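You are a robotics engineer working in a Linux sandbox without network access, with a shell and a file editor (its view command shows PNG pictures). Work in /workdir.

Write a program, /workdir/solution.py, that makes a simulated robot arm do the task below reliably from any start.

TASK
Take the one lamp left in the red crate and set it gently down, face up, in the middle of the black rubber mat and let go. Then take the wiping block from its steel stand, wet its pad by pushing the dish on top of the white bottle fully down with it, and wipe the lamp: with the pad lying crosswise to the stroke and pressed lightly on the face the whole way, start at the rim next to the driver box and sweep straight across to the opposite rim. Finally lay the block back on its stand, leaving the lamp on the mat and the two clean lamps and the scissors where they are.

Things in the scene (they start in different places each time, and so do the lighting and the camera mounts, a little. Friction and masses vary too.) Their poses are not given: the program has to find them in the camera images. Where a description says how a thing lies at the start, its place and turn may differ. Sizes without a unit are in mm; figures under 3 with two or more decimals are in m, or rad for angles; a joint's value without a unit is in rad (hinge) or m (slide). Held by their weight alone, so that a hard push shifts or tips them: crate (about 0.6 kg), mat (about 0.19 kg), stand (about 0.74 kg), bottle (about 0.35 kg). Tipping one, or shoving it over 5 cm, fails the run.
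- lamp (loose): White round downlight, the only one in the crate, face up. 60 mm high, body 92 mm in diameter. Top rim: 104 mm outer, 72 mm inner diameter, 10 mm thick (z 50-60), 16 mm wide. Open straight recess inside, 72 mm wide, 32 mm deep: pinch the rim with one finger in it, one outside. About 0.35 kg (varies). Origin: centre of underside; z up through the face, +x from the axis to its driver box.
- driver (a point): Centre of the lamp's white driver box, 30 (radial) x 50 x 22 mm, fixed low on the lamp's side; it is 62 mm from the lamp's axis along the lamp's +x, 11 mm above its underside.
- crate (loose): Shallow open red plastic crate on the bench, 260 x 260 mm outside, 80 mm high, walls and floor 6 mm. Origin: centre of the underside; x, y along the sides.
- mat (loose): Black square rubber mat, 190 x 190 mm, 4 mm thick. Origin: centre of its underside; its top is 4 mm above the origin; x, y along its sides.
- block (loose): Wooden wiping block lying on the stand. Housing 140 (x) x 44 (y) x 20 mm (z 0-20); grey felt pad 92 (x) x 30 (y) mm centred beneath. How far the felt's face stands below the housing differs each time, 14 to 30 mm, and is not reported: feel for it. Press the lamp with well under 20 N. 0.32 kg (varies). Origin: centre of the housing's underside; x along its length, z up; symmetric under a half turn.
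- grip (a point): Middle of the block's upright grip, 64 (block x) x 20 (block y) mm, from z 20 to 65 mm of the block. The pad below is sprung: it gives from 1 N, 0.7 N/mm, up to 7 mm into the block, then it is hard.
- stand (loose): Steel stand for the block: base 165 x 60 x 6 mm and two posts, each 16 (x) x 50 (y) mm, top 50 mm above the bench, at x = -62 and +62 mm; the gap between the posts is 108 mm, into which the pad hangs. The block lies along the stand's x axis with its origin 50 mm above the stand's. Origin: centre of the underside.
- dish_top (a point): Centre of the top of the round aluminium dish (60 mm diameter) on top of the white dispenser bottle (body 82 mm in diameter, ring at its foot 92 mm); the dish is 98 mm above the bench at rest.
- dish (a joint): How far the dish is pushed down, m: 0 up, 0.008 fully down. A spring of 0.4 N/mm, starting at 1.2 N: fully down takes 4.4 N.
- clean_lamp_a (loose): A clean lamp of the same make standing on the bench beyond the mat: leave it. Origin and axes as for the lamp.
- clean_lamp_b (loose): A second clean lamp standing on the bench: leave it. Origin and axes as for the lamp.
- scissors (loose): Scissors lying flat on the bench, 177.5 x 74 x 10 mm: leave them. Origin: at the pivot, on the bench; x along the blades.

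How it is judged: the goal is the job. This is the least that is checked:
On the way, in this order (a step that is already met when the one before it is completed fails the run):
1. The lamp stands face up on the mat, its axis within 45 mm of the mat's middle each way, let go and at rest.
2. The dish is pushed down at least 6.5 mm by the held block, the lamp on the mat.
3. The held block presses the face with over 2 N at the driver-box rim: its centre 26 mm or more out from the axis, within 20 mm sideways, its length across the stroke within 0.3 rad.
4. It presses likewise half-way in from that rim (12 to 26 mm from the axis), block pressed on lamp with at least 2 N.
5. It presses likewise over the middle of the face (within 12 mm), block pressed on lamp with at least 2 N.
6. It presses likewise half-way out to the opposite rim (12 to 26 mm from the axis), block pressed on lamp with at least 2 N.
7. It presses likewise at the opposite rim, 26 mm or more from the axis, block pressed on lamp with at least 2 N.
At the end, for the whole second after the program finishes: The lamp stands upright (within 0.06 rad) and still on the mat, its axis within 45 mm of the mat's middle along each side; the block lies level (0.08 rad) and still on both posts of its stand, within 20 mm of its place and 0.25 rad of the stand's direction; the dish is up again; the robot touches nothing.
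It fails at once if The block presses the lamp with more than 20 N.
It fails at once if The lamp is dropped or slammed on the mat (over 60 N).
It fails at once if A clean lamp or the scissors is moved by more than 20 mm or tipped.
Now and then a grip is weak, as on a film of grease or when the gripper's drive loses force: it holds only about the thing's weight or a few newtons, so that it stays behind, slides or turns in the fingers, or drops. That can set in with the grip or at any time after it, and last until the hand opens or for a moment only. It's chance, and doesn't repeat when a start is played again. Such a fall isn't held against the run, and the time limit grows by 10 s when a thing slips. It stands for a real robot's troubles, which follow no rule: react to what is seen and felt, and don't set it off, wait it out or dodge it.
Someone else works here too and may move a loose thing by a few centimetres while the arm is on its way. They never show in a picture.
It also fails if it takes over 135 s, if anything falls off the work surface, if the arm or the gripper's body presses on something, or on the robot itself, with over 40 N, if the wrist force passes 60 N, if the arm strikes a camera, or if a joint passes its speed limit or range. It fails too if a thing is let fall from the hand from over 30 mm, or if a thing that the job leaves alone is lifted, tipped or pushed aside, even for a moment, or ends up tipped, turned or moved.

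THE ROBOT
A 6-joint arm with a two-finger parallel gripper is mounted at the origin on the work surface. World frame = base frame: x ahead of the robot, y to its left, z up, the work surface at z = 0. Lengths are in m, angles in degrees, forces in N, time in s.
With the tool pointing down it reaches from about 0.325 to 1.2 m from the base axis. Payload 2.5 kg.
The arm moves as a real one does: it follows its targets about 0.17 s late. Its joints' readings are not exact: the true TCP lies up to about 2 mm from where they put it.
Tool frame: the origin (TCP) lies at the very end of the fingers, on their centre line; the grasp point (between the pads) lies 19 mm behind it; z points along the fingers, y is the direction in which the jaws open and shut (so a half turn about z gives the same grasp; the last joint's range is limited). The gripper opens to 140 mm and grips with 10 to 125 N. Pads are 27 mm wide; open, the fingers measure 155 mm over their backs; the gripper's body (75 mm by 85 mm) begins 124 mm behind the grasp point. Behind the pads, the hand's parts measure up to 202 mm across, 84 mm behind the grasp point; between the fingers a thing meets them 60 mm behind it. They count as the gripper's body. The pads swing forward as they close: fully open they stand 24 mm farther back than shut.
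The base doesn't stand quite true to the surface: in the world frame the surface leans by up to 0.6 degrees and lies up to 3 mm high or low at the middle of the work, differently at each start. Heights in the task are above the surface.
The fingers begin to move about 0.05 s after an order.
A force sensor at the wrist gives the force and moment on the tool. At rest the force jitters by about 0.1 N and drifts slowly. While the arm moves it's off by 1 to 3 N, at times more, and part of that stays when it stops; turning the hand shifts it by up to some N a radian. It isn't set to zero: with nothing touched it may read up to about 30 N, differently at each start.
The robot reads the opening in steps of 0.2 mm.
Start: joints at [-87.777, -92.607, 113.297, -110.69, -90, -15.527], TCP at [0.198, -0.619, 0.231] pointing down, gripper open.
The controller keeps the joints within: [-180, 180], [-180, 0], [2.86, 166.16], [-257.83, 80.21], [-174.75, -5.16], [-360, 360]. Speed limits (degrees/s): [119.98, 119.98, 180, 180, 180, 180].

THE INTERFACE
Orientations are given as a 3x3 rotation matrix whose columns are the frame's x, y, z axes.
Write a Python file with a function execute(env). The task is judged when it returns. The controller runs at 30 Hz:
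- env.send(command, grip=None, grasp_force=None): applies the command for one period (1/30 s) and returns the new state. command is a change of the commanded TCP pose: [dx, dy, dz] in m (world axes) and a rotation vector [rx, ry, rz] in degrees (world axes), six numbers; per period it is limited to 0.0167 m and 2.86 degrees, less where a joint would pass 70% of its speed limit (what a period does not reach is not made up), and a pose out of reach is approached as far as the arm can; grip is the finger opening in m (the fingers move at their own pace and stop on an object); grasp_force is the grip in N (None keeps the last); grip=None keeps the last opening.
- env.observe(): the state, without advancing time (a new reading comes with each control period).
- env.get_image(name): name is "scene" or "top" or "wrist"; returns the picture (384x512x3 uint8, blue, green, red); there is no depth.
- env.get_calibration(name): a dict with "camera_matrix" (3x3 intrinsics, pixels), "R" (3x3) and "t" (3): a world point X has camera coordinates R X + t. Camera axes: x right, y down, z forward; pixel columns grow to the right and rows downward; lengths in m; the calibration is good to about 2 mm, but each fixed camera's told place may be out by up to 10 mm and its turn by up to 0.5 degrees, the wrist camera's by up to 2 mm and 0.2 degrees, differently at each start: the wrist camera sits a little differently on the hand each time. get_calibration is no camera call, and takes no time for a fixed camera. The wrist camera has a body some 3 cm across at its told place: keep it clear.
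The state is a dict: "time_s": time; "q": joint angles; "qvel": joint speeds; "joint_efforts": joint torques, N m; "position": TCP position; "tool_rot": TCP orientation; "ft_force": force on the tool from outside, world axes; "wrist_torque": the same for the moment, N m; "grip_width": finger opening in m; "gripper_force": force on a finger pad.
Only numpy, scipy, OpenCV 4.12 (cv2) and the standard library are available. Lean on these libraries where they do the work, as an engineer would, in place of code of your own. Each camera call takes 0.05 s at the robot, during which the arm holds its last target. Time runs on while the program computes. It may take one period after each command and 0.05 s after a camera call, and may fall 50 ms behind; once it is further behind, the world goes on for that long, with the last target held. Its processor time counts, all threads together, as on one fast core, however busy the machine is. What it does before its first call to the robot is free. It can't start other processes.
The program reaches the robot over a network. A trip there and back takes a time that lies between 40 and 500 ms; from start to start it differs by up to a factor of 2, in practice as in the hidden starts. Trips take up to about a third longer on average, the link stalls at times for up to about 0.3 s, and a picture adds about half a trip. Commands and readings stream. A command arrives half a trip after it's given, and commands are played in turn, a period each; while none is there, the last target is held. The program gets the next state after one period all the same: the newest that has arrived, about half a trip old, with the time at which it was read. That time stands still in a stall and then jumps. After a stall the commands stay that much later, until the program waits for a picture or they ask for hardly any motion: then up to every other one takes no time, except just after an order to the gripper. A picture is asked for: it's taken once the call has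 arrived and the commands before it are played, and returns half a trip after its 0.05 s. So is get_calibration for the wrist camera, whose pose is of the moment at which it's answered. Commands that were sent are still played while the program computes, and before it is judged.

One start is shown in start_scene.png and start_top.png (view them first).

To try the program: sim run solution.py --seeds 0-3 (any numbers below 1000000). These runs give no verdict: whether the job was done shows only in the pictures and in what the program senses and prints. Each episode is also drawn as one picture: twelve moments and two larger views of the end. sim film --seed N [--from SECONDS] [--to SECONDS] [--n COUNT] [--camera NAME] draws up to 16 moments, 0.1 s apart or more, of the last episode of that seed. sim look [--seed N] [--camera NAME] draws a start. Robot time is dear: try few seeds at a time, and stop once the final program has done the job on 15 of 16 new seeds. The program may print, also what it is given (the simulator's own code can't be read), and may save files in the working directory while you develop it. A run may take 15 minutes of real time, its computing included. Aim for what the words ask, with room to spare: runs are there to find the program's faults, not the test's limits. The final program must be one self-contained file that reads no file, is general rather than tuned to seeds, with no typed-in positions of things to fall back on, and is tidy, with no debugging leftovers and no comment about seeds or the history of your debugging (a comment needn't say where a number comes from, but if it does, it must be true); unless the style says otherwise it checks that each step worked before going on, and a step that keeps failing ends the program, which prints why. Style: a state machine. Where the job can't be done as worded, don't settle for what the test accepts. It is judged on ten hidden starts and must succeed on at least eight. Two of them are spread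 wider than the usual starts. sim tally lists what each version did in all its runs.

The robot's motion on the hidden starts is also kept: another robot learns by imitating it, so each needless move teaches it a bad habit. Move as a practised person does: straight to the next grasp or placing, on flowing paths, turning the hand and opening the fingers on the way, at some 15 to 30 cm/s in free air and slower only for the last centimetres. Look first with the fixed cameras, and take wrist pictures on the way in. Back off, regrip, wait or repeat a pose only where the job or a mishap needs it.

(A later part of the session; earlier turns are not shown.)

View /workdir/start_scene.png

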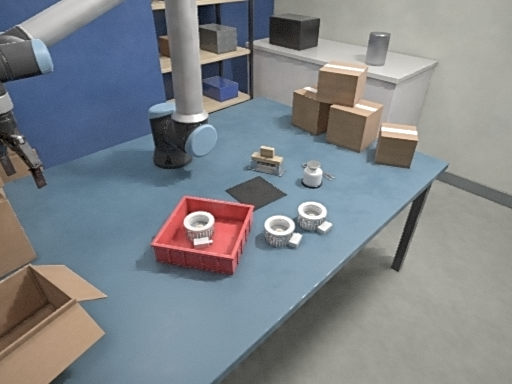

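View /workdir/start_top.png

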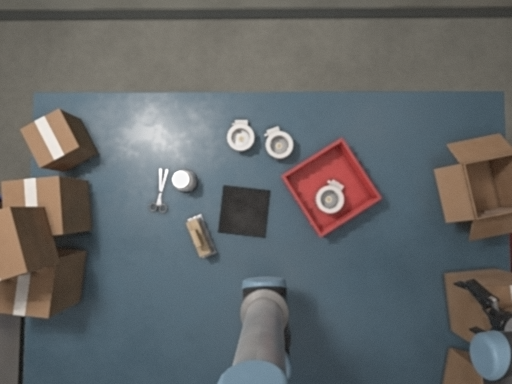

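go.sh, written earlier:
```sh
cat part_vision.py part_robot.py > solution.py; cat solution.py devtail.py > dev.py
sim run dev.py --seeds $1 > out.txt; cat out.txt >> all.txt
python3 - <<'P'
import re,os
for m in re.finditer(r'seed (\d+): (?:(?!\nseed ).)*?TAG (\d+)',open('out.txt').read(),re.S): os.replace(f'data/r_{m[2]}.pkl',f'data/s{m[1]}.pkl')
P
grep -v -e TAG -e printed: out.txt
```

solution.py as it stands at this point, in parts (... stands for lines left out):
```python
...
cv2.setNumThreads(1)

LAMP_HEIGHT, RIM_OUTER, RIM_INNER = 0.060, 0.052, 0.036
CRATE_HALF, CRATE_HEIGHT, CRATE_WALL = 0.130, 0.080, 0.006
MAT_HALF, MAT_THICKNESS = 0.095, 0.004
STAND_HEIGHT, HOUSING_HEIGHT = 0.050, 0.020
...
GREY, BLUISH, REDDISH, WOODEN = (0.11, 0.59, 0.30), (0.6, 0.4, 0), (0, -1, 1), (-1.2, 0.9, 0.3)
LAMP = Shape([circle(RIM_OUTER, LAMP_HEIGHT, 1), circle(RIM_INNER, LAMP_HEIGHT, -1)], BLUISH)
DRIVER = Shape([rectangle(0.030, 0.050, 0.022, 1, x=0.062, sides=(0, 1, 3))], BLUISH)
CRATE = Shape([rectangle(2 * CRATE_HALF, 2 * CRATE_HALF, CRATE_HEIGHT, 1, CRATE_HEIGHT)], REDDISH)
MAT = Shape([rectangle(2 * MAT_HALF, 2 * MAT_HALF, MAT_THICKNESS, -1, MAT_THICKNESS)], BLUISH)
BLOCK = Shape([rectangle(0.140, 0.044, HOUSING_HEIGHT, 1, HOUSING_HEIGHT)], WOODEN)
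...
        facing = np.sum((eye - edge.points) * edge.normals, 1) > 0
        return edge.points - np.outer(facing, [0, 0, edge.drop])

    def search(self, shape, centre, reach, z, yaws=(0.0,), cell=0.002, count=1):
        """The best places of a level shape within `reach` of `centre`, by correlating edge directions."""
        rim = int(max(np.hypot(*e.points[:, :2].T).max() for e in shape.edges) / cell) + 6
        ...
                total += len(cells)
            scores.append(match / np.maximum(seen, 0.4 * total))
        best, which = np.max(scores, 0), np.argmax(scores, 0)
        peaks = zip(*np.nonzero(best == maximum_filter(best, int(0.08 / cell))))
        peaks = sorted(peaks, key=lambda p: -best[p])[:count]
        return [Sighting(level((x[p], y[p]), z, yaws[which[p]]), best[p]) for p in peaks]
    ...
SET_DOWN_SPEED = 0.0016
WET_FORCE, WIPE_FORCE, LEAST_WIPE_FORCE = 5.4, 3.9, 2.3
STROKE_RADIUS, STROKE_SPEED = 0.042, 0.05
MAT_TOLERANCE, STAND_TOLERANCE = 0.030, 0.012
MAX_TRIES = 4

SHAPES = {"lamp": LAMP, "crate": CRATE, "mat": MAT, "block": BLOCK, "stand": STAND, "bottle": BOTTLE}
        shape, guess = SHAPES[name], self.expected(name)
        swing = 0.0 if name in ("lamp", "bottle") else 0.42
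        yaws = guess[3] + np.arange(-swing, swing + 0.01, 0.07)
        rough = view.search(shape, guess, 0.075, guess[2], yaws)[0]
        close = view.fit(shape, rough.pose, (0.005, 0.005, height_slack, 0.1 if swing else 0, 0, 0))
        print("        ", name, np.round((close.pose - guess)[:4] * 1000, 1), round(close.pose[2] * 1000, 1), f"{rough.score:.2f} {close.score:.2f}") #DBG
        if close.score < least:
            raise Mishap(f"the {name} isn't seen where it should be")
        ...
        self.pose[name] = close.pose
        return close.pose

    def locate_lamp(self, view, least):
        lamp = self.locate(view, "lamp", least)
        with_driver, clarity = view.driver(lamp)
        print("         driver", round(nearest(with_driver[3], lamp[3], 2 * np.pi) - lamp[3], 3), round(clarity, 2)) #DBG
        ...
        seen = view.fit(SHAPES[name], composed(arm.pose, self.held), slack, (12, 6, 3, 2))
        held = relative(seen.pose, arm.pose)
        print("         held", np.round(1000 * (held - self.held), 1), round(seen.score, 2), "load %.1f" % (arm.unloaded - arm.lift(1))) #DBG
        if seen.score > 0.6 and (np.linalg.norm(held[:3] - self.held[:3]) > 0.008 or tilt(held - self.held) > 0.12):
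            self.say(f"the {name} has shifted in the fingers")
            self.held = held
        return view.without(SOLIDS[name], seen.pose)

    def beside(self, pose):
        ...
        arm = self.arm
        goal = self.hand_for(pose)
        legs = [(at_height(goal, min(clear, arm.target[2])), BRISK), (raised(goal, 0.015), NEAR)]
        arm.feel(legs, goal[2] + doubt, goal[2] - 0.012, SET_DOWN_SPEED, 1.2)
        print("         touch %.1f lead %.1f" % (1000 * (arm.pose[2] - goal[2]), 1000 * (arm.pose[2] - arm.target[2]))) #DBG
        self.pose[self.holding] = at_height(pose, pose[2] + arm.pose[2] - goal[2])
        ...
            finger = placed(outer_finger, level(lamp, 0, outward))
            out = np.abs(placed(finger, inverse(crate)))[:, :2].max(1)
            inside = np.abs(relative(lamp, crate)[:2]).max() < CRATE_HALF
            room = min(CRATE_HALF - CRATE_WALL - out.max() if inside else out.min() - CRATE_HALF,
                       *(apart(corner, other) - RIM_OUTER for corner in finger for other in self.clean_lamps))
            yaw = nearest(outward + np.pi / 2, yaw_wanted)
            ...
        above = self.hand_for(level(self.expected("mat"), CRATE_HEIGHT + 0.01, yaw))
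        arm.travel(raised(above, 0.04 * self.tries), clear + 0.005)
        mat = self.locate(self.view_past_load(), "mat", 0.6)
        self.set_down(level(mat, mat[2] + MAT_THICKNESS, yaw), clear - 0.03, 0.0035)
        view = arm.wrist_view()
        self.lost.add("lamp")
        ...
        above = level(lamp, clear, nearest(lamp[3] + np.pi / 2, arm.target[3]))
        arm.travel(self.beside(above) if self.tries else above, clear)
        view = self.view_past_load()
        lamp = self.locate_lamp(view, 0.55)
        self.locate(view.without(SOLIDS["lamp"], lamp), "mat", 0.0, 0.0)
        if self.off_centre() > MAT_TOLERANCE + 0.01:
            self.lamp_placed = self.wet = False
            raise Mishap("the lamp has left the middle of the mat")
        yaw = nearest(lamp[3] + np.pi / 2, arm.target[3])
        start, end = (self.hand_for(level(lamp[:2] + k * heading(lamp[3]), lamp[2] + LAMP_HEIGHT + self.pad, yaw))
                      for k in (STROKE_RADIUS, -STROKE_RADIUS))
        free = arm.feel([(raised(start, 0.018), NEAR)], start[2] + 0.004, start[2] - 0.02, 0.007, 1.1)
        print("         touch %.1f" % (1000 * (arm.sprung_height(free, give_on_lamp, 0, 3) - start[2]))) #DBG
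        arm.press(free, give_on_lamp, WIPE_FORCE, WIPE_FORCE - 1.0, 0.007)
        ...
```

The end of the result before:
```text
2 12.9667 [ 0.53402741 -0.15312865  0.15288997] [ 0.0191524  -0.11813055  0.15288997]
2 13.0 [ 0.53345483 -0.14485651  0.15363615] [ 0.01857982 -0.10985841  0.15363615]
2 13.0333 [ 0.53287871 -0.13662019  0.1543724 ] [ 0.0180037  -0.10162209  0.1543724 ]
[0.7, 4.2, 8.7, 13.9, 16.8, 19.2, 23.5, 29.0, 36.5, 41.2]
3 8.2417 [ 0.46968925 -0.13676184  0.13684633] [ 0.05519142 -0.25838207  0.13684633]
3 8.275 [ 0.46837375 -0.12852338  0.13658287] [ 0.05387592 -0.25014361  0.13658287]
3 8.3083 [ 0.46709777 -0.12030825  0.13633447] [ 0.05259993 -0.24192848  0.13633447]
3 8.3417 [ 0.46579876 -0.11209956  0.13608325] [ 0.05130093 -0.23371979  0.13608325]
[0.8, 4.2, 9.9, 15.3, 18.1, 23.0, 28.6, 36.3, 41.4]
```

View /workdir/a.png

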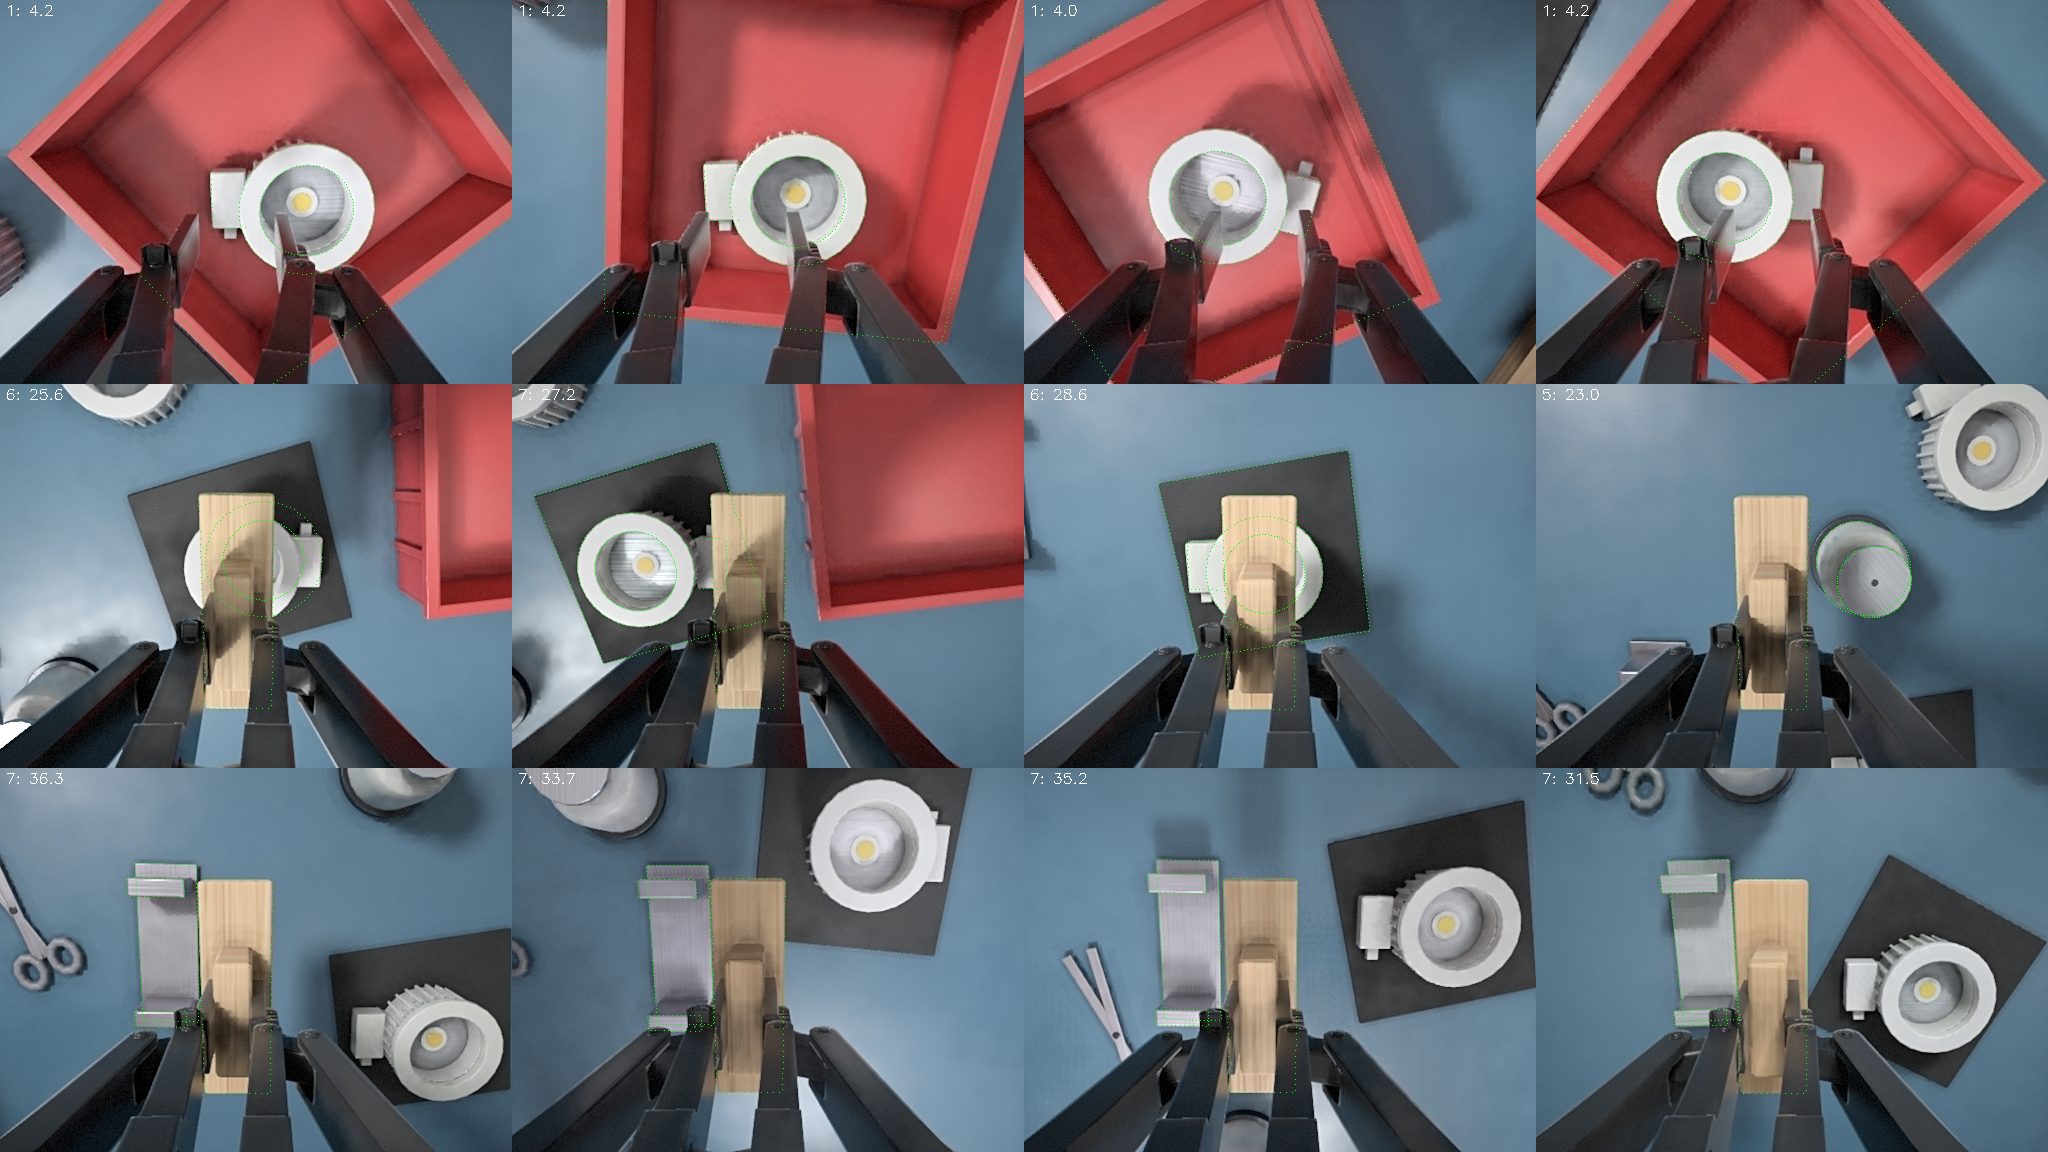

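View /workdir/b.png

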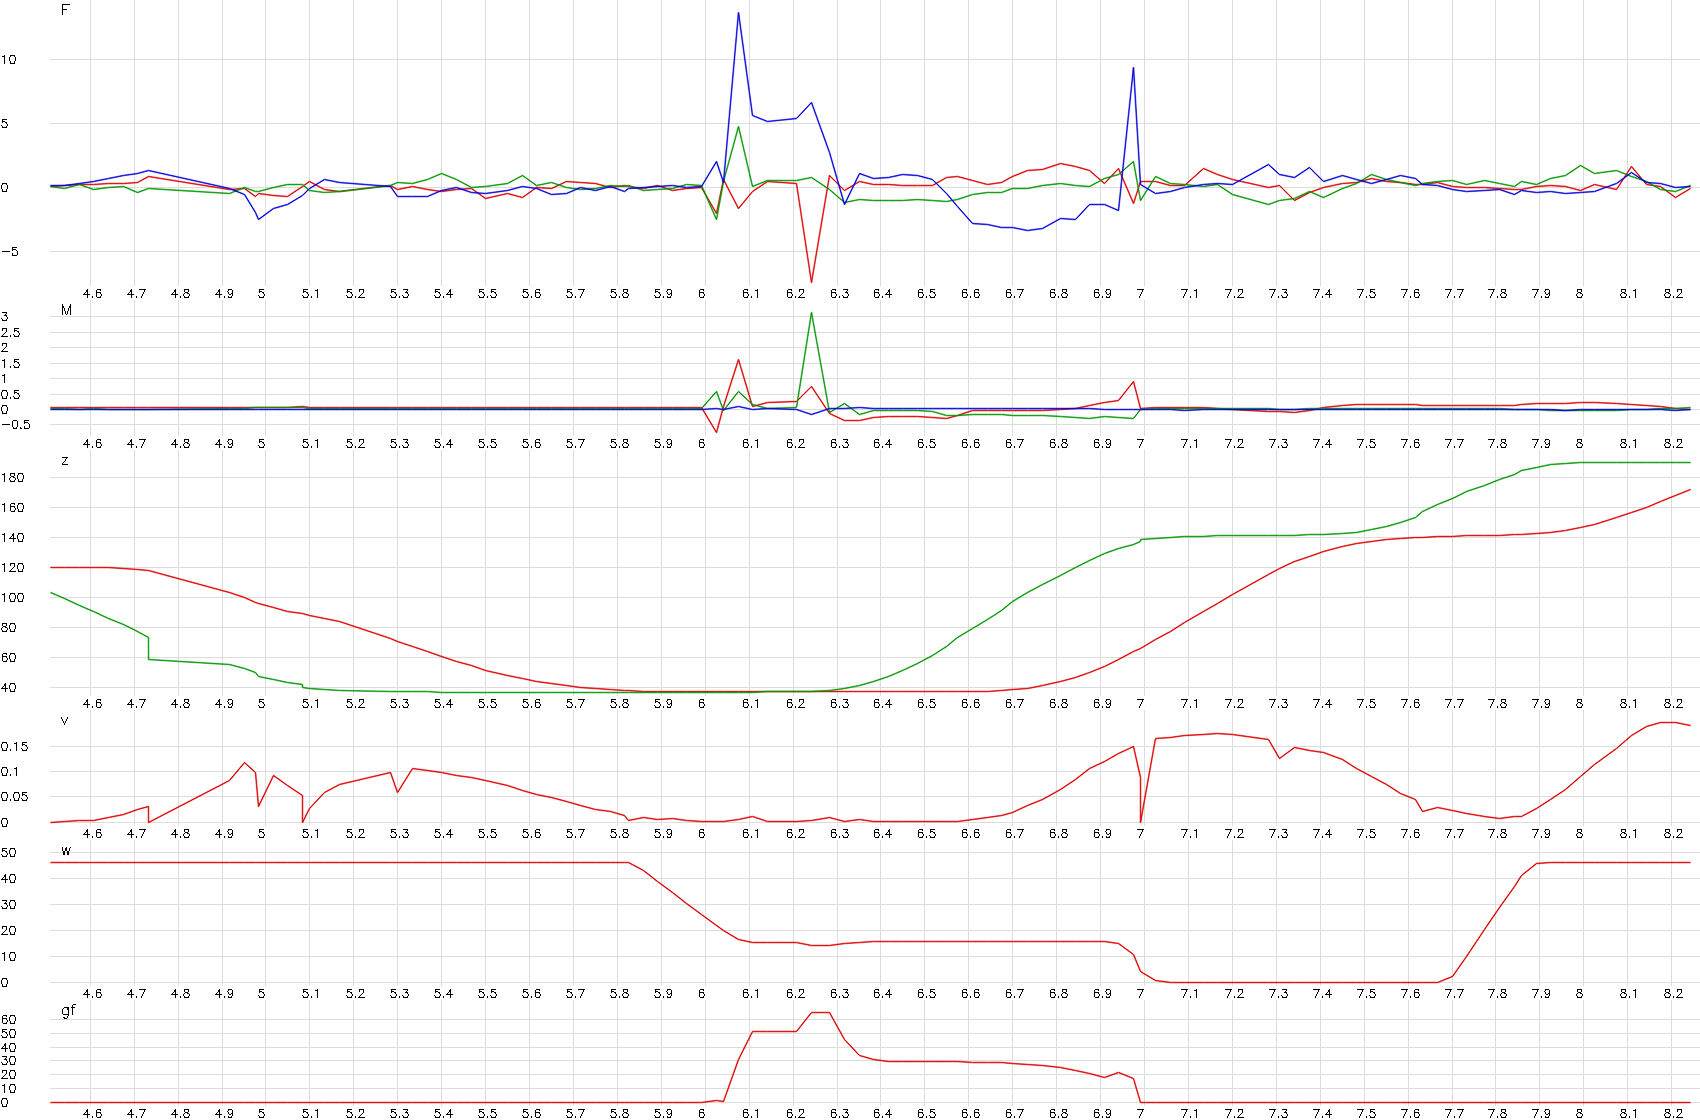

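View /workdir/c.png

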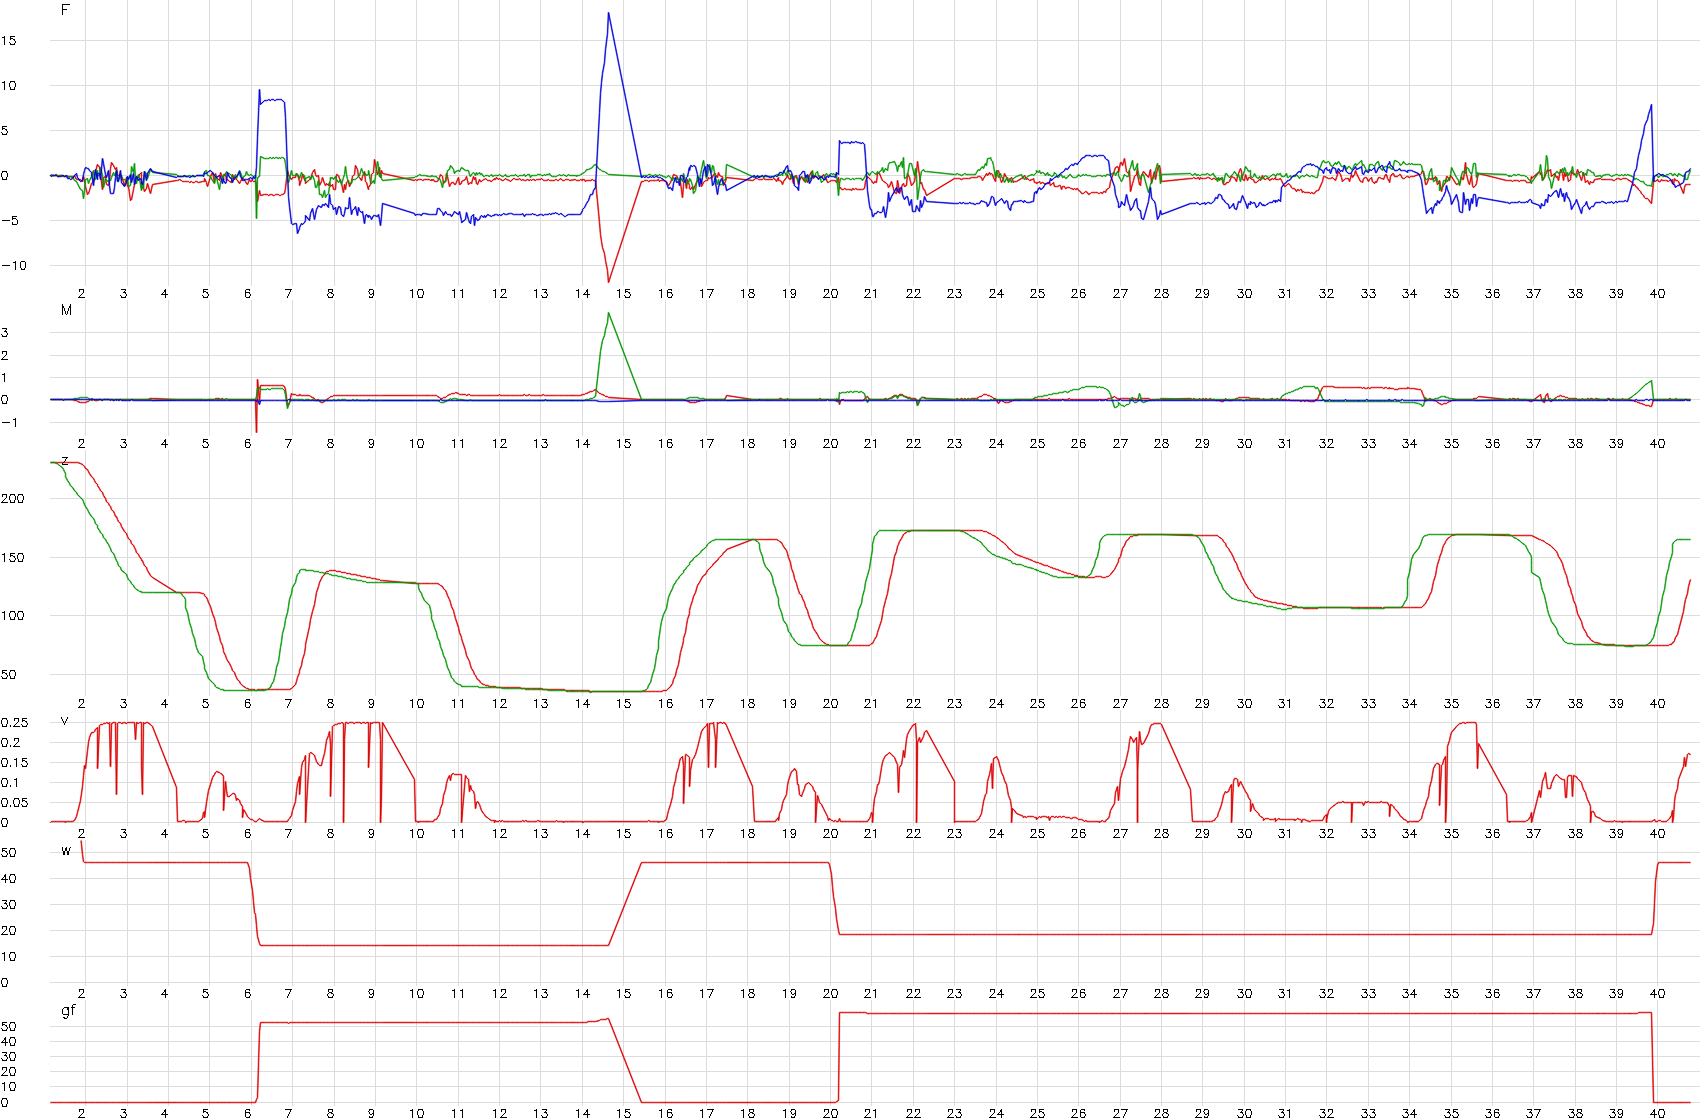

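```bash
cd /workdir; python3 - <<'E'
s=open('solution.py').read()
def rep(a,b):
    global s
    assert s.count(a)==1,(s.count(a),a); s=s.replace(a,b)
rep("CRATE_HALF, CRATE_HEIGHT, CRATE_WALL = 0.130, 0.080, 0.006","CRATE_HALF, CRATE_LIP, CRATE_HEIGHT, CRATE_WALL = 0.130, 0.134, 0.080, 0.006")
rep("rectangle(2 * CRATE_HALF, 2 * CRATE_HALF,","rectangle(2 * CRATE_LIP, 2 * CRATE_LIP,")
rep("else out.min() - CRATE_HALF,","else out.min() - CRATE_LIP,")
rep("cell=0.002, count=1):","cell=0.002, count=1, spacing=0.04):")
rep("int(0.08 / cell)","int(2 * spacing / cell)")
rep('''        rough = view.search(shape, guess, 0.075, guess[2], yaws)[0]
        close = view.fit(shape, rough.pose, (0.005, 0.005, height_slack, 0.1 if swing else 0, 0, 0))
''','''        rough = view.search(shape, guess, 0.075, guess[2], yaws, count=3, spacing=0.008)
        slack = (0.005, 0.005, height_slack, 0.1 if swing else 0, 0, 0)
        fits = [view.fit(shape, s.pose, slack) for s in rough if s.score > 0.6 * rough[0].score] or [Sighting(guess, 0)]
        close = max(zip(fits, rough), key=lambda pair: pair[0].score + pair[1].score)[0]
''')
rep('f"{rough.score:.2f} {close.score:.2f}")','[f"{a.score:.2f} {b.score:.2f}" for a, b in zip(rough, fits)])')
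rep('''    def locate_lamp(self, view, least):
        lamp = self.locate(view, "lamp", least)''','''    def locate_lamp(self, view, least, height_slack=0.003):
        lamp = self.locate(view, "lamp", least, height_slack)''')
rep("self.locate_lamp(view, 0.55)","self.locate_lamp(view, 0.55, 0.0)")
rep('''        if seen.score > 0.6 and (np.linalg.norm(held[:3] - self.held[:3]) > 0.008 or tilt(held - self.held) > 0.12):
            self.say(f"the {name} has shifted in the fingers")
            self.held = held
''','''        if seen.score > 0.6:
            self.held = held if tilt(held) > 0.1 else level(held, held[2], held[3])
''')
rep("clear - 0.03, 0.0035)","clear - 0.03, 0.0032)")
rep("SET_DOWN_SPEED, 1.2)","SET_DOWN_SPEED, 0.9)")
rep("start[2] + 0.004,","start[2] + 0.0045,")
rep("= 0.030, 0.012\n","= 0.020, 0.012\n");rep("MAT_TOLERANCE + 0.01:","MAT_TOLERANCE + 0.015:")
open('solution.py','w').write(s)
E
bash go.sh 8-19 >/dev/null; grep -v -e TAG -e printed: -e drawn -e survey: out.txt
```

```text
seed 8: ran (41.84 s, 0.62 s of it while the program computed)
  peaks (forces smoothed over 0.04 s; joint_speed as a share of its limit): {'wrist_N': 10.16, 'joint_speed': 0.35}; upsets: ['mat was moved 16 mm at 8.4 s']
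             crate [-0.9 10.6  0.  16.4] 0.0 ['0.83 0.65', '0.73 0.53', '0.68 0.47']
             lamp [ 1.3  5.3 -3.   0. ] 3.0 ['0.74 0.86']
             driver 0.015 0.82
      6.5 s  pick_lamp: gripped at 14.2 mm
             held [ -4.4   2.   -1.2   0.  -38.9  27.2] 0.76 load 4.6
             mat [ 7.5 13.4 -2.7  0.3] -2.7 ['0.84 1.00']
             touch -0.6 lead 0.5
             lamp [ 2.1 -0.7  0.7  0. ] 1.4 ['0.82 0.76']
             driver -0.019 0.62
             mat [-0.4 -2.   0.   5.5] -2.7 ['0.85 0.98', '0.57 0.53', '0.55 0.56']
     14.2 s  place_lamp: 2 mm from the mat's middle
             block [-5.6 -2.3 -2.9 16.7] 47.1 ['0.79 1.00', '0.48 0.54']
     18.8 s  pick_block: gripped at 18.5 mm
             held [ 1.6 -0.5 -0.3 -1.3 20.9 -5.2] 1.0 load 2.8
             bottle [ 0.1 -0.9  0.   0. ] -2.8 ['0.76 0.61']
     25.3 s  wet_pad: dish pushed with 4.9 N; the pad stands 17 mm proud
             held [-0.1  0.1 -0.  -0.1 16.4  0.5] 1.0 load 2.7
             lamp [-1.4 -1.1  0.   0. ] 1.4 ['0.53 0.76', '0.32 0.21']
             driver 0.021 0.84
             mat [-1.5 -0.9  0.  -2. ] -2.7 ['0.85 1.00', '0.70 0.76', '0.69 0.73']
             touch 0.5
     32.7 s  wipe: swept with 3.0 to 4.3 N
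             held [-0.  -0.1 -0.4  1.8 24.4  0.4] 1.0 load 2.7
             stand [ 2.6  0.7  0.  26.7] -2.9 ['0.39 0.77', '0.32 0.51', '0.32 0.48']
             touch -0.4 lead 0.6
             block [ 0.2  0.5  0.4 -2.3] 47.1 ['0.80 1.00', '0.53 0.56']
     40.4 s  return_block: 1 mm from its place
     40.4 s  done
seed 9: ran (45.61 s, 0.68 s of it while the program computed)
  peaks (forces smoothed over 0.04 s; joint_speed as a share of its limit): {'wrist_N': 8.8, 'joint_speed': 0.26}; upsets: ['mat was moved 22 mm at 9.4 s']
             crate [-11.8  -2.4   0.    5. ] 0.0 ['0.89 0.56', '0.70 0.34', '0.65 0.29']
             lamp [-9.9 -4.4 -2.9  0. ] 3.1 ['0.83 0.91']
             driver 0.022 0.81
      7.0 s  pick_lamp: gripped at 14.4 mm
             held [ -5.7  -2.7  -2.   -0.  -25.9 -70.6] 0.82 load 2.7
             mat [-20.  -12.5  -2.6  14.2] -2.6 ['0.79 1.00']
             touch -1.2 lead 0.9
             lamp [4.7 0.5 1.4 0. ] 1.6 ['0.78 0.75']
             driver 0.043 0.7
             mat [  0.4  -1.9   0.  -10.8] -2.6 ['0.81 0.93', '0.54 0.50', '0.49 0.59']
     15.7 s  place_lamp: 4 mm from the mat's middle
             block [ 0.7 -0.7 -4.8  1.3] 45.2 ['0.76 1.00', '0.48 0.53']
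     21.0 s  pick_block: gripped at 18.3 mm
             held [-2.3 -1.7 -0.9  2.  10.8  3.6] 1.0 load 3.0
             bottle [-2.2 -3.7  0.   0. ] -3.7 ['0.63 0.64']
     27.0 s  wet_pad: dish pushed with 4.9 N; the pad stands 29 mm proud
             held [-0.  -0.1 -0.6  2.7 25.8  0.1] 1.0 load 2.9
             lamp [ 1.6 -0.6  0.   0. ] 1.6 ['0.45 0.57']
             driver 0.002 0.82
             mat [ 1.4 -0.5  0.   1.8] -2.6 ['0.80 1.00', '0.59 0.67', '0.57 0.65']
             touch -1.6
     35.3 s  wipe: swept with 3.0 to 4.4 N
             held [-0.2 -0.1  0.2 -1.6 20.3 -4.3] 1.0 load 3.2
             stand [  0.9  -3.7   0.  -24.1] -4.8 ['0.45 0.77', '0.35 0.62', '0.32 0.52']
             touch -1.0 lead 0.9
             block [ 0.7  0.6  1.9 -2.6] 46.1 ['0.77 1.00', '0.50 0.55']
     44.0 s  return_block: 1 mm from its place
     44.0 s  done
seed 10: ran (45.18 s, 0.69 s of it while the program computed)
  peaks (forces smoothed over 0.04 s; joint_speed as a share of its limit): {'wrist_N': 10.57, 'joint_speed': 0.36}
             crate [4.5 2.  0.  7.5] 0.0 ['0.74 0.92', '0.71 0.60', '0.59 0.63']
             lamp [ 4.8 -1.  -3.4  0. ] 2.6 ['0.76 0.91']
             driver 0.006 0.87
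      6.9 s  pick_lamp: gripped at 15.6 mm
             held [ -4.4  -1.   -1.6   0.  -21.8 -36.8] 0.95 load 3.4
             mat [-1.9  0.6 -1.6  2. ] -1.6 ['0.84 1.00']
             touch -0.3 lead 0.8
             lamp [-1.8 -0.9  0.2  0. ] 2.3 ['0.81 0.82']
             driver 0.081 0.8
             mat [ 0.5 -2.2  0.   6.7] -1.6 ['0.84 1.00', '0.52 0.61', '0.51 0.53']
     15.2 s  place_lamp: 2 mm from the mat's middle
             block [-2.6 -1.3 -0.2  5.3] 49.8 ['0.80 1.00', '0.51 0.57']
     20.4 s  pick_block: gripped at 18.5 mm
             held [ 0.3 -0.  -0.8  2.3  9.7 -9. ] 1.0 load 3.4
             bottle [ 2.8 -2.3  0.   0. ] -0.9 ['0.60 0.71']
     26.8 s  wet_pad: dish pushed with 5.0 N; the pad stands 18 mm proud
             held [ 0.1 -0.   0.1  0.8 12.9 -3.3] 1.0 load 3.6
             lamp [-1.3 -2.6  0.   0. ] 2.3 ['0.56 0.80', '0.39 0.17']
             driver -0.002 0.84
             mat [-1.2 -2.9  0.   0.3] -1.6 ['0.84 1.00', '0.59 0.65']
             touch 1.3
     35.0 s  wipe: swept with 3.1 to 4.3 N
             held [-0.1  0.3 -0.  -2.7  2.2  1.6] 1.0 load 3.5
             stand [-2.4 -0.1  0.  -4.6] -0.2 ['0.46 0.74', '0.36 0.62', '0.33 0.60']
             touch -0.4 lead 0.8
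             block [ 0.2 -0.2  2.   0.7] 51.4 ['0.80 1.00', '0.51 0.60']
     43.4 s  return_block: 0 mm from its place
     43.4 s  done
seed 11: ran (41.93 s, 0.43 s of it while the program computed)
  peaks (forces smoothed over 0.04 s; joint_speed as a share of its limit): {'wrist_N': 6.24, 'joint_speed': 0.26}
             crate [10.2  0.7  0.  12.8] 0.0 ['0.89 0.85', '0.69 0.56', '0.68 0.58']
             lamp [ 9.8 -2.6 -6.   0. ] -0.0 ['0.83 0.91']
             driver -0.001 0.85
      6.5 s  pick_lamp: gripped at 14.4 mm
             held [ -5.8   1.6  -0.    0.  -57.2  40.4] 0.78 load 4.6
             mat [-0.4  0.4 -6.9  1.7] -6.9 ['0.81 0.84']
             touch 0.4 lead 0.3
             lamp [ 2.2 -2.  -0.5  0. ] -3.1 ['0.74 0.81']
             driver -0.039 0.72
             mat [ 0.1 -1.6  0.  -0.6] -6.9 ['0.85 0.90', '0.63 0.69', '0.57 0.59']
     13.6 s  place_lamp: 2 mm from the mat's middle
             block [-2.1  2.2 -7.3 -3.9] 42.7 ['0.79 1.00', '0.53 0.62']
     18.5 s  pick_block: gripped at 18.5 mm
             held [  1.6  -2.   -0.2  -1.4 -13.7   0.4] 1.0 load 2.7
             bottle [ 3.8 -1.9  0.   0. ] -7.1 ['0.70 0.63']
     24.1 s  wet_pad: dish pushed with 5.2 N; the pad stands 25 mm proud
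             held [ 0.1 -0.1 -0.   0.7 -9.9 -4. ] 1.0 load 2.9
             lamp [ 0.2 -0.9  0.   0. ] -3.1 ['0.45 0.50', '0.32 0.30']
     26.3 s  wipe failed: the lamp isn't seen where it should be
             held [ -0.1   0.1  -0.   -1.7 -13.6  -1.1] 1.0 load 2.8
             lamp [0.6 2.2 0.  0. ] -3.1 ['0.84 0.97']
             driver 0.001 0.49
             mat [ 0.4  2.5  0.  -0.1] -6.9 ['0.85 1.00', '0.59 0.63', '0.57 0.62']
             touch 0.9
     32.8 s  wipe: swept with 3.2 to 4.4 N
             held [-0.  -0.1 -0.5  2.5 -1.7 -2.5] 1.0 load 3.1
             stand [ 2.6 -1.4  0.   9.2] -7.3 ['0.45 0.88', '0.39 0.52', '0.35 0.51']
             touch -0.4 lead 0.5
             block [0.  0.5 0.7 0.3] 43.0 ['0.79 1.00', '0.50 0.61']
     40.5 s  return_block: 1 mm from its place
     40.5 s  done
seed 12: ran (41.42 s, 0.62 s of it while the program computed)
  peaks (forces smoothed over 0.04 s; joint_speed as a share of its limit): {'wrist_N': 8.84, 'joint_speed': 0.31}
             crate [ 0.2 -0.9  0.  20.1] 0.0 ['0.75 0.55', '0.71 0.18', '0.69 0.16']
             lamp [ 2.1 -7.8 -0.3  0. ] 5.7 ['0.87 0.96']
             driver 0.012 0.74
      6.8 s  pick_lamp: gripped at 14.4 mm
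             held [ -2.    1.3  -0.1   0.  -29.9  13.1] 0.92 load 2.8
             mat [-1.6 -2.8 -0.4 -4. ] -0.4 ['0.84 0.97']
             touch -0.4 lead 0.7
             lamp [ 0.6 -1.4 -0.4  0. ] 2.7 ['0.86 0.82']
             driver 0.027 0.73
             mat [-0.1 -3.5  0.   6.7] -0.4 ['0.83 0.95', '0.53 0.56', '0.50 0.55']
     14.5 s  place_lamp: 2 mm from the mat's middle
             block [-3.3 -2.1 -3.4  4.4] 46.6 ['0.78 1.00', '0.49 0.60']
     19.5 s  pick_block: gripped at 18.3 mm
             held [ 1.4 -0.8 -0.8  0.9 26.6 -1.1] 1.0 load 3.2
             bottle [-4.9 -3.8  0.   0. ] -1.9 ['0.65 0.66', '0.41 0.00']
     24.4 s  wet_pad: dish pushed with 5.2 N; the pad stands 28 mm proud
             held [ 0.3 -0.   0.7  1.2 13.9  2.1] 1.0 load 3.3
             lamp [ 2.3 -1.4  0.   0. ] 2.7 ['0.61 0.85']
             driver -0.004 0.87
             mat [ 2.  -1.4  0.   1.1] -0.4 ['0.85 0.99', '0.59 0.52', '0.57 0.64']
             touch 1.6
     31.8 s  wipe: swept with 3.3 to 4.5 N
             held [-0.1  0.2 -0.5 -3.  26.   0.1] 1.0 load 3.2
             stand [-1.2 -1.3  0.  23.3] -3.4 ['0.50 0.79', '0.41 0.51', '0.40 0.55']
             touch -0.4 lead 0.7
             block [0.1 0.6 1.6 0.5] 47.8 ['0.78 1.00', '0.52 0.57']
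     39.9 s  return_block: 1 mm from its place
     39.9 s  done
seed 13: ran (42.7 s, 1.21 s of it while the program computed)
  peaks (forces smoothed over 0.04 s; joint_speed as a share of its limit): {'wrist_N': 6.8, 'joint_speed': 0.28}; upsets: ['mat was moved 32 mm at 8.6 s']
             crate [-9.5 -3.2  0.   5.4] 0.0 ['0.90 0.73', '0.72 0.37', '0.69 0.37']
             lamp [-8.4 -4.1 -3.2  0. ] 2.8 ['0.82 0.93']
             driver -0.013 0.82
      6.8 s  pick_lamp: gripped at 14.9 mm
             held [ -4.9  -3.4  -0.7  -0.  -29.1 -60. ] 0.9 load 2.4
             mat [-17.6 -29.4  -1.2  14.4] -1.2 ['0.81 1.00', '0.50 0.49']
             touch -0.1 lead 0.8
             lamp [ 3.4 -0.1  0.5  0. ] 3.2 ['0.82 0.76']
             driver 0.049 0.75
             mat [ -0.7  -2.3   0.  -10.7] -1.2 ['0.85 0.97', '0.70 0.82', '0.55 0.61']
     14.5 s  place_lamp: 4 mm from the mat's middle
             block [-1.  -5.7 -2.6  6.7] 47.4 ['0.79 1.00', '0.48 0.57']
     19.7 s  pick_block: gripped at 18.5 mm
             held [-0.9 -1.8 -0.   1.1  9.7  1.9] 1.0 load 4.1
             bottle [-1.5 -6.   0.   0. ] -1.9 ['0.68 0.72']
     25.4 s  wet_pad: dish pushed with 5.1 N; the pad stands 32 mm proud
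             held [-0.1 -0.1 -0.7  1.9 17.5  2.8] 1.0 load 3.7
             lamp [ 2.  -2.1  0.   0. ] 3.2 ['0.50 0.63', '0.34 0.19', '0.30 0.14']
             driver -0.005 0.86
             mat [ 1.7 -2.   0.  -0.5] -1.2 ['0.85 1.00', '0.62 0.75', '0.57 0.70']
             touch -3.6
     33.4 s  wipe: swept with 3.1 to 4.6 N
             held [ 0.  -0.   0.1 -0.7 18.8  1.9] 1.0 load 3.8
             stand [ -0.3  -1.8   0.  -15.2] -2.6 ['0.59 0.73', '0.44 0.47', '0.41 0.60']
             touch -0.2 lead 0.6
             block [ 0.3  0.1  2.  -1.7] 49.1 ['0.79 1.00', '0.48 0.56']
     41.2 s  return_block: 0 mm from its place
     41.2 s  done
seed 14: ran (44.07 s, 0.69 s of it while the program computed)
  peaks (forces smoothed over 0.04 s; joint_speed as a share of its limit): {'wrist_N': 7.02, 'joint_speed': 0.23}
             crate [ 1.3 -2.3  0.  -3. ] 0.0 ['0.89 0.93', '0.62 0.41', '0.54 0.62']
             lamp [ 0.8 -5.7 -1.7  0. ] 4.3 ['0.86 0.97']
             driver -0.005 0.79
      6.7 s  pick_lamp: gripped at 14.4 mm
             held [ -3.5  -2.6  -1.   -0.  -17.7 -23.5] 0.96 load 4.4
             mat [ 0.4 -3.5 -2.3  8.6] -2.3 ['0.82 1.00', '0.56 0.63']
             touch -0.1 lead 0.7
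             lamp [ 0.8 -0.1  0.3  0. ] 2.0 ['0.86 0.90']
             driver 0.058 0.77
             mat [-0.1 -3.1  0.  -9.4] -2.3 ['0.83 1.00', '0.63 0.70', '0.61 0.70']
     14.5 s  place_lamp: 3 mm from the mat's middle
             block [ 0.2 -0.5 -4.8 -9.3] 45.2 ['0.76 1.00', '0.47 0.56']
     20.3 s  pick_block: gripped at 18.5 mm
             held [ 1.5 -1.2 -0.7  0.9  9.1  4.1] 1.0 load 3.5
             bottle [ 0.7 -6.5  0.   0. ] -3.6 ['0.60 0.68']
     26.9 s  wet_pad: dish pushed with 4.9 N; the pad stands 14 mm proud
             held [-1.  -0.3 -5.3  1.5 35.8  0.7] 1.0 load 3.5
             lamp [ 1.  -1.3  0.   0. ] 2.0 ['0.68 0.93']
             driver 0.001 0.8
             mat [ 0.7 -1.1  0.  -0.4] -2.3 ['0.82 1.00', '0.70 0.82', '0.63 0.73']
             touch -0.1
     34.7 s  wipe: swept with 3.2 to 4.3 N
             held [-0.1  0.1 -0.1 -2.5 36.8  0.3] 1.0 load 3.6
             stand [-1.4  0.2  0.  -7.7] -4.8 ['0.46 0.77', '0.34 0.54', '0.34 0.65']
             touch 0.3 lead 0.7
             block [ 0.   0.5  0.6 -0.3] 46.0 ['0.77 1.00', '0.48 0.57']
     42.5 s  return_block: 1 mm from its place
     42.5 s  done
seed 15: ran (38.88 s, 0.67 s of it while the program computed)
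  peaks (forces smoothed over 0.04 s; joint_speed as a share of its limit): {'wrist_N': 15.0, 'joint_speed': 0.28}
             crate [-0.2 -3.8  0.   5.3] 0.0 ['0.86 0.86', '0.64 0.40', '0.61 0.49']
             lamp [-0.8 -6.9 -8.7  0. ] -2.7 ['0.82 0.94']
             driver 0.006 0.77
      6.0 s  pick_lamp: gripped at 14.0 mm
             held [ -2.8   2.8  -0.3   0.  -28.3  23.4] 0.95 load 2.4
             mat [-0.7  3.3 -4.7 -0.2] -4.7 ['0.83 1.00', '0.51 0.57']
             touch -0.4 lead 0.6
             lamp [ 1.9 -0.2  0.   0. ] -1.1 ['0.80 0.79']
             driver -0.004 0.68
             mat [ 0.8 -3.   0.   0.4] -4.7 ['0.84 1.00', '0.61 0.69']
     14.0 s  place_lamp: 3 mm from the mat's middle
             block [-0.6  1.3 -3.9 -2.5] 46.1 ['0.78 1.00', '0.52 0.67']
     18.3 s  pick_block: gripped at 18.5 mm
             held [-0.   1.2 -0.1  1.2  6.6  0.9] 1.0 load 2.7
             bottle [ 1.  -2.4  0.   0. ] -4.3 ['0.65 0.76']
     23.4 s  wet_pad: dish pushed with 5.0 N; the pad stands 27 mm proud
             held [-0.2  0.1 -0.1 -0.3  1.5  3. ] 1.0 load 3.2
             lamp [-1.7 -1.8  0.   0. ] -1.1 ['0.61 0.81']
             driver -0.008 0.82
             mat [-1.8 -2.   0.   0.9] -4.7 ['0.83 1.00', '0.62 0.73', '0.61 0.74']
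             touch 0.5
     30.6 s  wipe: swept with 2.9 to 4.1 N
             held [ 0.3 -0.1  0.1  1.6  9.1  1.9] 1.0 load 2.9
             stand [ -1.5   0.8   0.  -20.8] -3.9 ['0.47 0.67', '0.36 0.63', '0.32 0.53']
             touch 0.3 lead 0.6
             block [-0.3  0.1  1.9 -1.8] 48.3 ['0.78 1.00', '0.52 0.65']
     37.4 s  return_block: 0 mm from its place
     37.4 s  done
seed 16: ran (40.94 s, 0.68 s of it while the program computed)
  peaks (forces smoothed over 0.04 s; joint_speed as a share of its limit): {'wrist_N': 8.92, 'joint_speed': 0.23}; upsets: ['mat was moved 20 mm at 5.3 s']
             crate [ 3.4 11.3  0.   8.5] 0.0 ['0.76 0.53', '0.69 0.37', '0.65 0.40']
             lamp [5.9 8.7 1.5 0. ] 7.5 ['0.81 0.93']
             driver 0.015 0.78
      6.1 s  pick_lamp: gripped at 14.2 mm
             held [ -3.8   1.5  -0.4   0.  -33.4  24.1] 0.94 load 4.6
             mat [21.  -1.9  0.6  3.2] 0.6 ['0.80 0.99']
             touch 0.6 lead 0.5
             lamp [ 0.8 -1.1 -0.4  0. ] 4.7 ['0.83 0.83']
             driver -0.027 0.68
             mat [-0.7 -3.2  0.  -0.9] 0.6 ['0.81 0.98', '0.49 0.54', '0.49 0.58']
     13.1 s  place_lamp: 2 mm from the mat's middle
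             block [-0.3  1.4 -0.3 13.9] 49.7 ['0.76 1.00', '0.51 0.69']
     17.7 s  pick_block: gripped at 18.3 mm
             held [-0.5 -1.  -0.9  2.1 16.4  2.7] 1.0 load 3.4
             bottle [-3.8  0.4  0.   0. ] 0.2 ['0.50 0.60']
     24.0 s  wet_pad: dish pushed with 4.9 N; the pad stands 20 mm proud
             held [ 0.  -0.1  0.3  2.2  9.7  1.1] 1.0 load 3.4
             lamp [ 0.7 -0.8  0.   0. ] 4.7 ['0.58 0.81']
             driver -0.002 0.84
             mat [ 0.6 -0.8  0.   0.7] 0.6 ['0.80 0.99']
             touch 0.5
     31.7 s  wipe: swept with 3.0 to 4.2 N
             held [-0.1  0.  -0.6 -0.9 21.1  0.2] 1.0 load 3.2
             stand [ 1.4  0.5  0.  18.2] -0.3 ['0.40 0.78', '0.27 0.59', '0.26 0.48']
             touch -0.8 lead 0.6
             block [ 0.1  0.6  3.  -3.7] 51.9 ['0.77 1.00', '0.50 0.60']
     39.5 s  return_block: 1 mm from its place
     39.5 s  done
seed 17: ran (43.88 s, 0.76 s of it while the program computed)
  peaks (forces smoothed over 0.04 s; joint_speed as a share of its limit): {'wrist_N': 6.75, 'joint_speed': 0.27}
             crate [-18.9   7.5   0.    4.6] 0.0 ['0.62 0.73', '0.60 0.72', '0.53 0.63']
             lamp [ 11.2 -10.8  -4.4   0. ] 1.6 ['0.81 0.95']
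             driver 0.039 0.83
      6.2 s  pick_lamp: gripped at 14.2 mm
             held [ -3.2  -3.4  -1.5  -0.  -59.  -45.3] 0.61 load 3.9
             mat [11.7 -7.4 -0.   5.2] -0.0 ['0.84 1.00']
             touch -0.9 lead 0.7
             lamp [2.8 0.5 0.5 0. ] 3.6 ['0.67 0.67']
             driver 0.012 0.78
             mat [-0.8 -2.1  0.  -4.1] -0.0 ['0.86 0.99', '0.63 0.78', '0.62 0.67']
     14.8 s  place_lamp: 4 mm from the mat's middle
             block [ 5.1 -4.9  1.8  5.4] 51.8 ['0.78 1.00', '0.47 0.56']
     20.1 s  pick_block: gripped at 18.3 mm
             held [ 0.2 -0.6 -1.  -0.2 12.9  2.7] 1.0 load 3.1
             bottle [ 2.5 -4.3  0.   0. ] 0.9 ['0.73 0.72']
     26.0 s  wet_pad: dish pushed with 5.0 N; the pad stands 28 mm proud
             held [-0.2 -0.1 -0.5  1.7 10.   6.6] 1.0 load 3.1
             lamp [-0.7 -2.6  0.   0. ] 3.6 ['0.41 0.61', '0.36 0.18', '0.25 0.09']
             driver -0.01 0.82
             mat [-1.3 -2.2  0.   1.4] -0.0 ['0.86 1.00', '0.59 0.63', '0.51 0.57']
             touch -1.7
     34.3 s  wipe: swept with 3.1 to 4.5 N
             held [ 0.3  0.1  0.1 -4.2  5.4  2. ] 1.0 load 3.1
             stand [ -0.2   0.5   0.  -32.5] 1.8 ['0.49 0.72', '0.38 0.56', '0.38 0.51']
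             touch -0.8 lead 0.7
             block [-0.2 -0.1  1.4 -0.1] 52.4 ['0.79 1.00', '0.48 0.60']
     42.4 s  return_block: 0 mm from its place
     42.4 s  done
seed 18: ran (42.52 s, 0.53 s of it while the program computed)
  peaks (forces smoothed over 0.04 s; joint_speed as a share of its limit): {'wrist_N': 8.88, 'joint_speed': 0.25}; upsets: ['mat was moved 35 mm at 8.4 s']
             crate [ 1.6 -6.3  0.  -8.8] 0.0 ['0.89 0.39', '0.74 0.28', '0.72 0.31']
             lamp [-2.5 -7.2 -1.3  0. ] 4.7 ['0.84 0.94']
             driver 0.029 0.82
      6.6 s  pick_lamp: gripped at 14.0 mm
             held [ -4.6  -1.9  -1.8  -0.  -23.5 -26.3] 0.85 load 2.7
             mat [26.5 17.5  1.5  2.8] 1.5 ['0.83 1.00', '0.68 0.82', '0.67 0.80']
             touch -2.0 lead 0.7
             lamp [ 2.2 -0.6  1.8  0. ] 5.3 ['0.80 0.75']
             driver 0.009 0.73
             mat [-0.5 -1.2  0.   2.7] 1.5 ['0.84 0.91', '0.66 0.71', '0.66 0.72']
     15.2 s  place_lamp: 3 mm from the mat's middle
             block [-9.3 -0.1 -2.   2.9] 48.0 ['0.78 1.00', '0.65 0.70', '0.52 0.62']
     20.2 s  pick_block: gripped at 18.5 mm
             held [ 2.8 -1.3  0.5  4.1  8.8  3.2] 1.0 load 3.7
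             bottle [-3.8 -1.8  0.   0. ] -0.2 ['0.55 0.69']
     26.5 s  wet_pad: dish pushed with 4.8 N; the pad stands 17 mm proud
             held [ 0.   0.1  0.1 -4.3  4.8  1.3] 1.0 load 3.7
             lamp [ 1.7 -2.9  0.   0. ] 5.3 ['0.59 0.74', '0.40 0.19']
             driver -0.003 0.87
             mat [ 1.2 -2.6  0.  -2. ] 1.5 ['0.86 1.00', '0.70 0.81', '0.66 0.74']
             touch -1.7
     34.4 s  wipe: swept with 3.0 to 4.3 N
             held [-0.  -0.   0.2 -0.1 12.2 -0.8] 1.0 load 3.7
             stand [  1.2  -2.3   0.  -19.2] -2.0 ['0.52 0.86', '0.37 0.57', '0.34 0.54']
             touch 1.1 lead 0.7
             block [ 0.3  0.4 -0.2 -1.3] 48.9 ['0.79 1.00', '0.51 0.62']
     41.0 s  return_block: 0 mm from its place
     41.0 s  done
seed 19: ran (43.77 s, 0.79 s of it while the program computed)
  peaks (forces smoothed over 0.04 s; joint_speed as a share of its limit): {'wrist_N': 9.91, 'joint_speed': 0.26}
             crate [-6.3 -6.3  0.   3.3] 0.0 ['0.88 0.72', '0.70 0.38', '0.63 0.49']
             lamp [-9.1 -8.7 -7.3  0. ] -1.3 ['0.85 0.98']
             driver -0.001 0.78
      6.8 s  pick_lamp: gripped at 14.4 mm
             held [ -4.2   0.8  -4.2   0.  -15.3  29.9] 0.83 load 4.3
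             mat [-0.2  0.3 -3.5  1.7] -3.5 ['0.82 1.00']
             touch -2.1 lead 0.6
             lamp [1.4 1.4 1.9 0. ] 0.3 ['0.79 0.72']
             driver -0.079 0.55
             mat [-1.9 -3.8  0.  -7.6] -3.5 ['0.85 0.99', '0.58 0.66', '0.58 0.69']
     15.7 s  place_lamp: 5 mm from the mat's middle
             block [-2.2  0.4 -1.7 -8.8] 48.3 ['0.78 1.00', '0.52 0.61']
     20.8 s  pick_block: gripped at 18.3 mm
             held [  0.6  -0.   -3.1  -3.2 -12.6  -0.7] 1.0 load 3.3
             bottle [ 1.3 -2.3  0.   0. ] -2.6 ['0.73 0.74']
     26.4 s  wet_pad: dish pushed with 5.0 N; the pad stands 25 mm proud
             held [ -0.3  -0.1  -0.1   1.1 -17.1  -4.4] 1.0 load 3.3
             lamp [ 1.1 -2.4  0.   0. ] 0.3 ['0.66 0.91']
             driver 0.065 0.74
             mat [ 1.  -2.3  0.   0.8] -3.5 ['0.84 1.00', '0.62 0.69']
             touch -0.0
     34.2 s  wipe: swept with 3.1 to 4.1 N
             held [ 0.1  0.1 -0.5 -3.  -2.8 -3.3] 1.0 load 3.1
             stand [  1.1   1.5   0.  -19.8] -1.7 ['0.40 0.82', '0.30 0.57', '0.27 0.44']
             touch -0.4 lead 0.6
             block [0.7 0.6 0.8 2.5] 48.7 ['0.78 1.00', '0.52 0.60']
     42.2 s  return_block: 1 mm from its place
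     42.2 s  done
12 run
```

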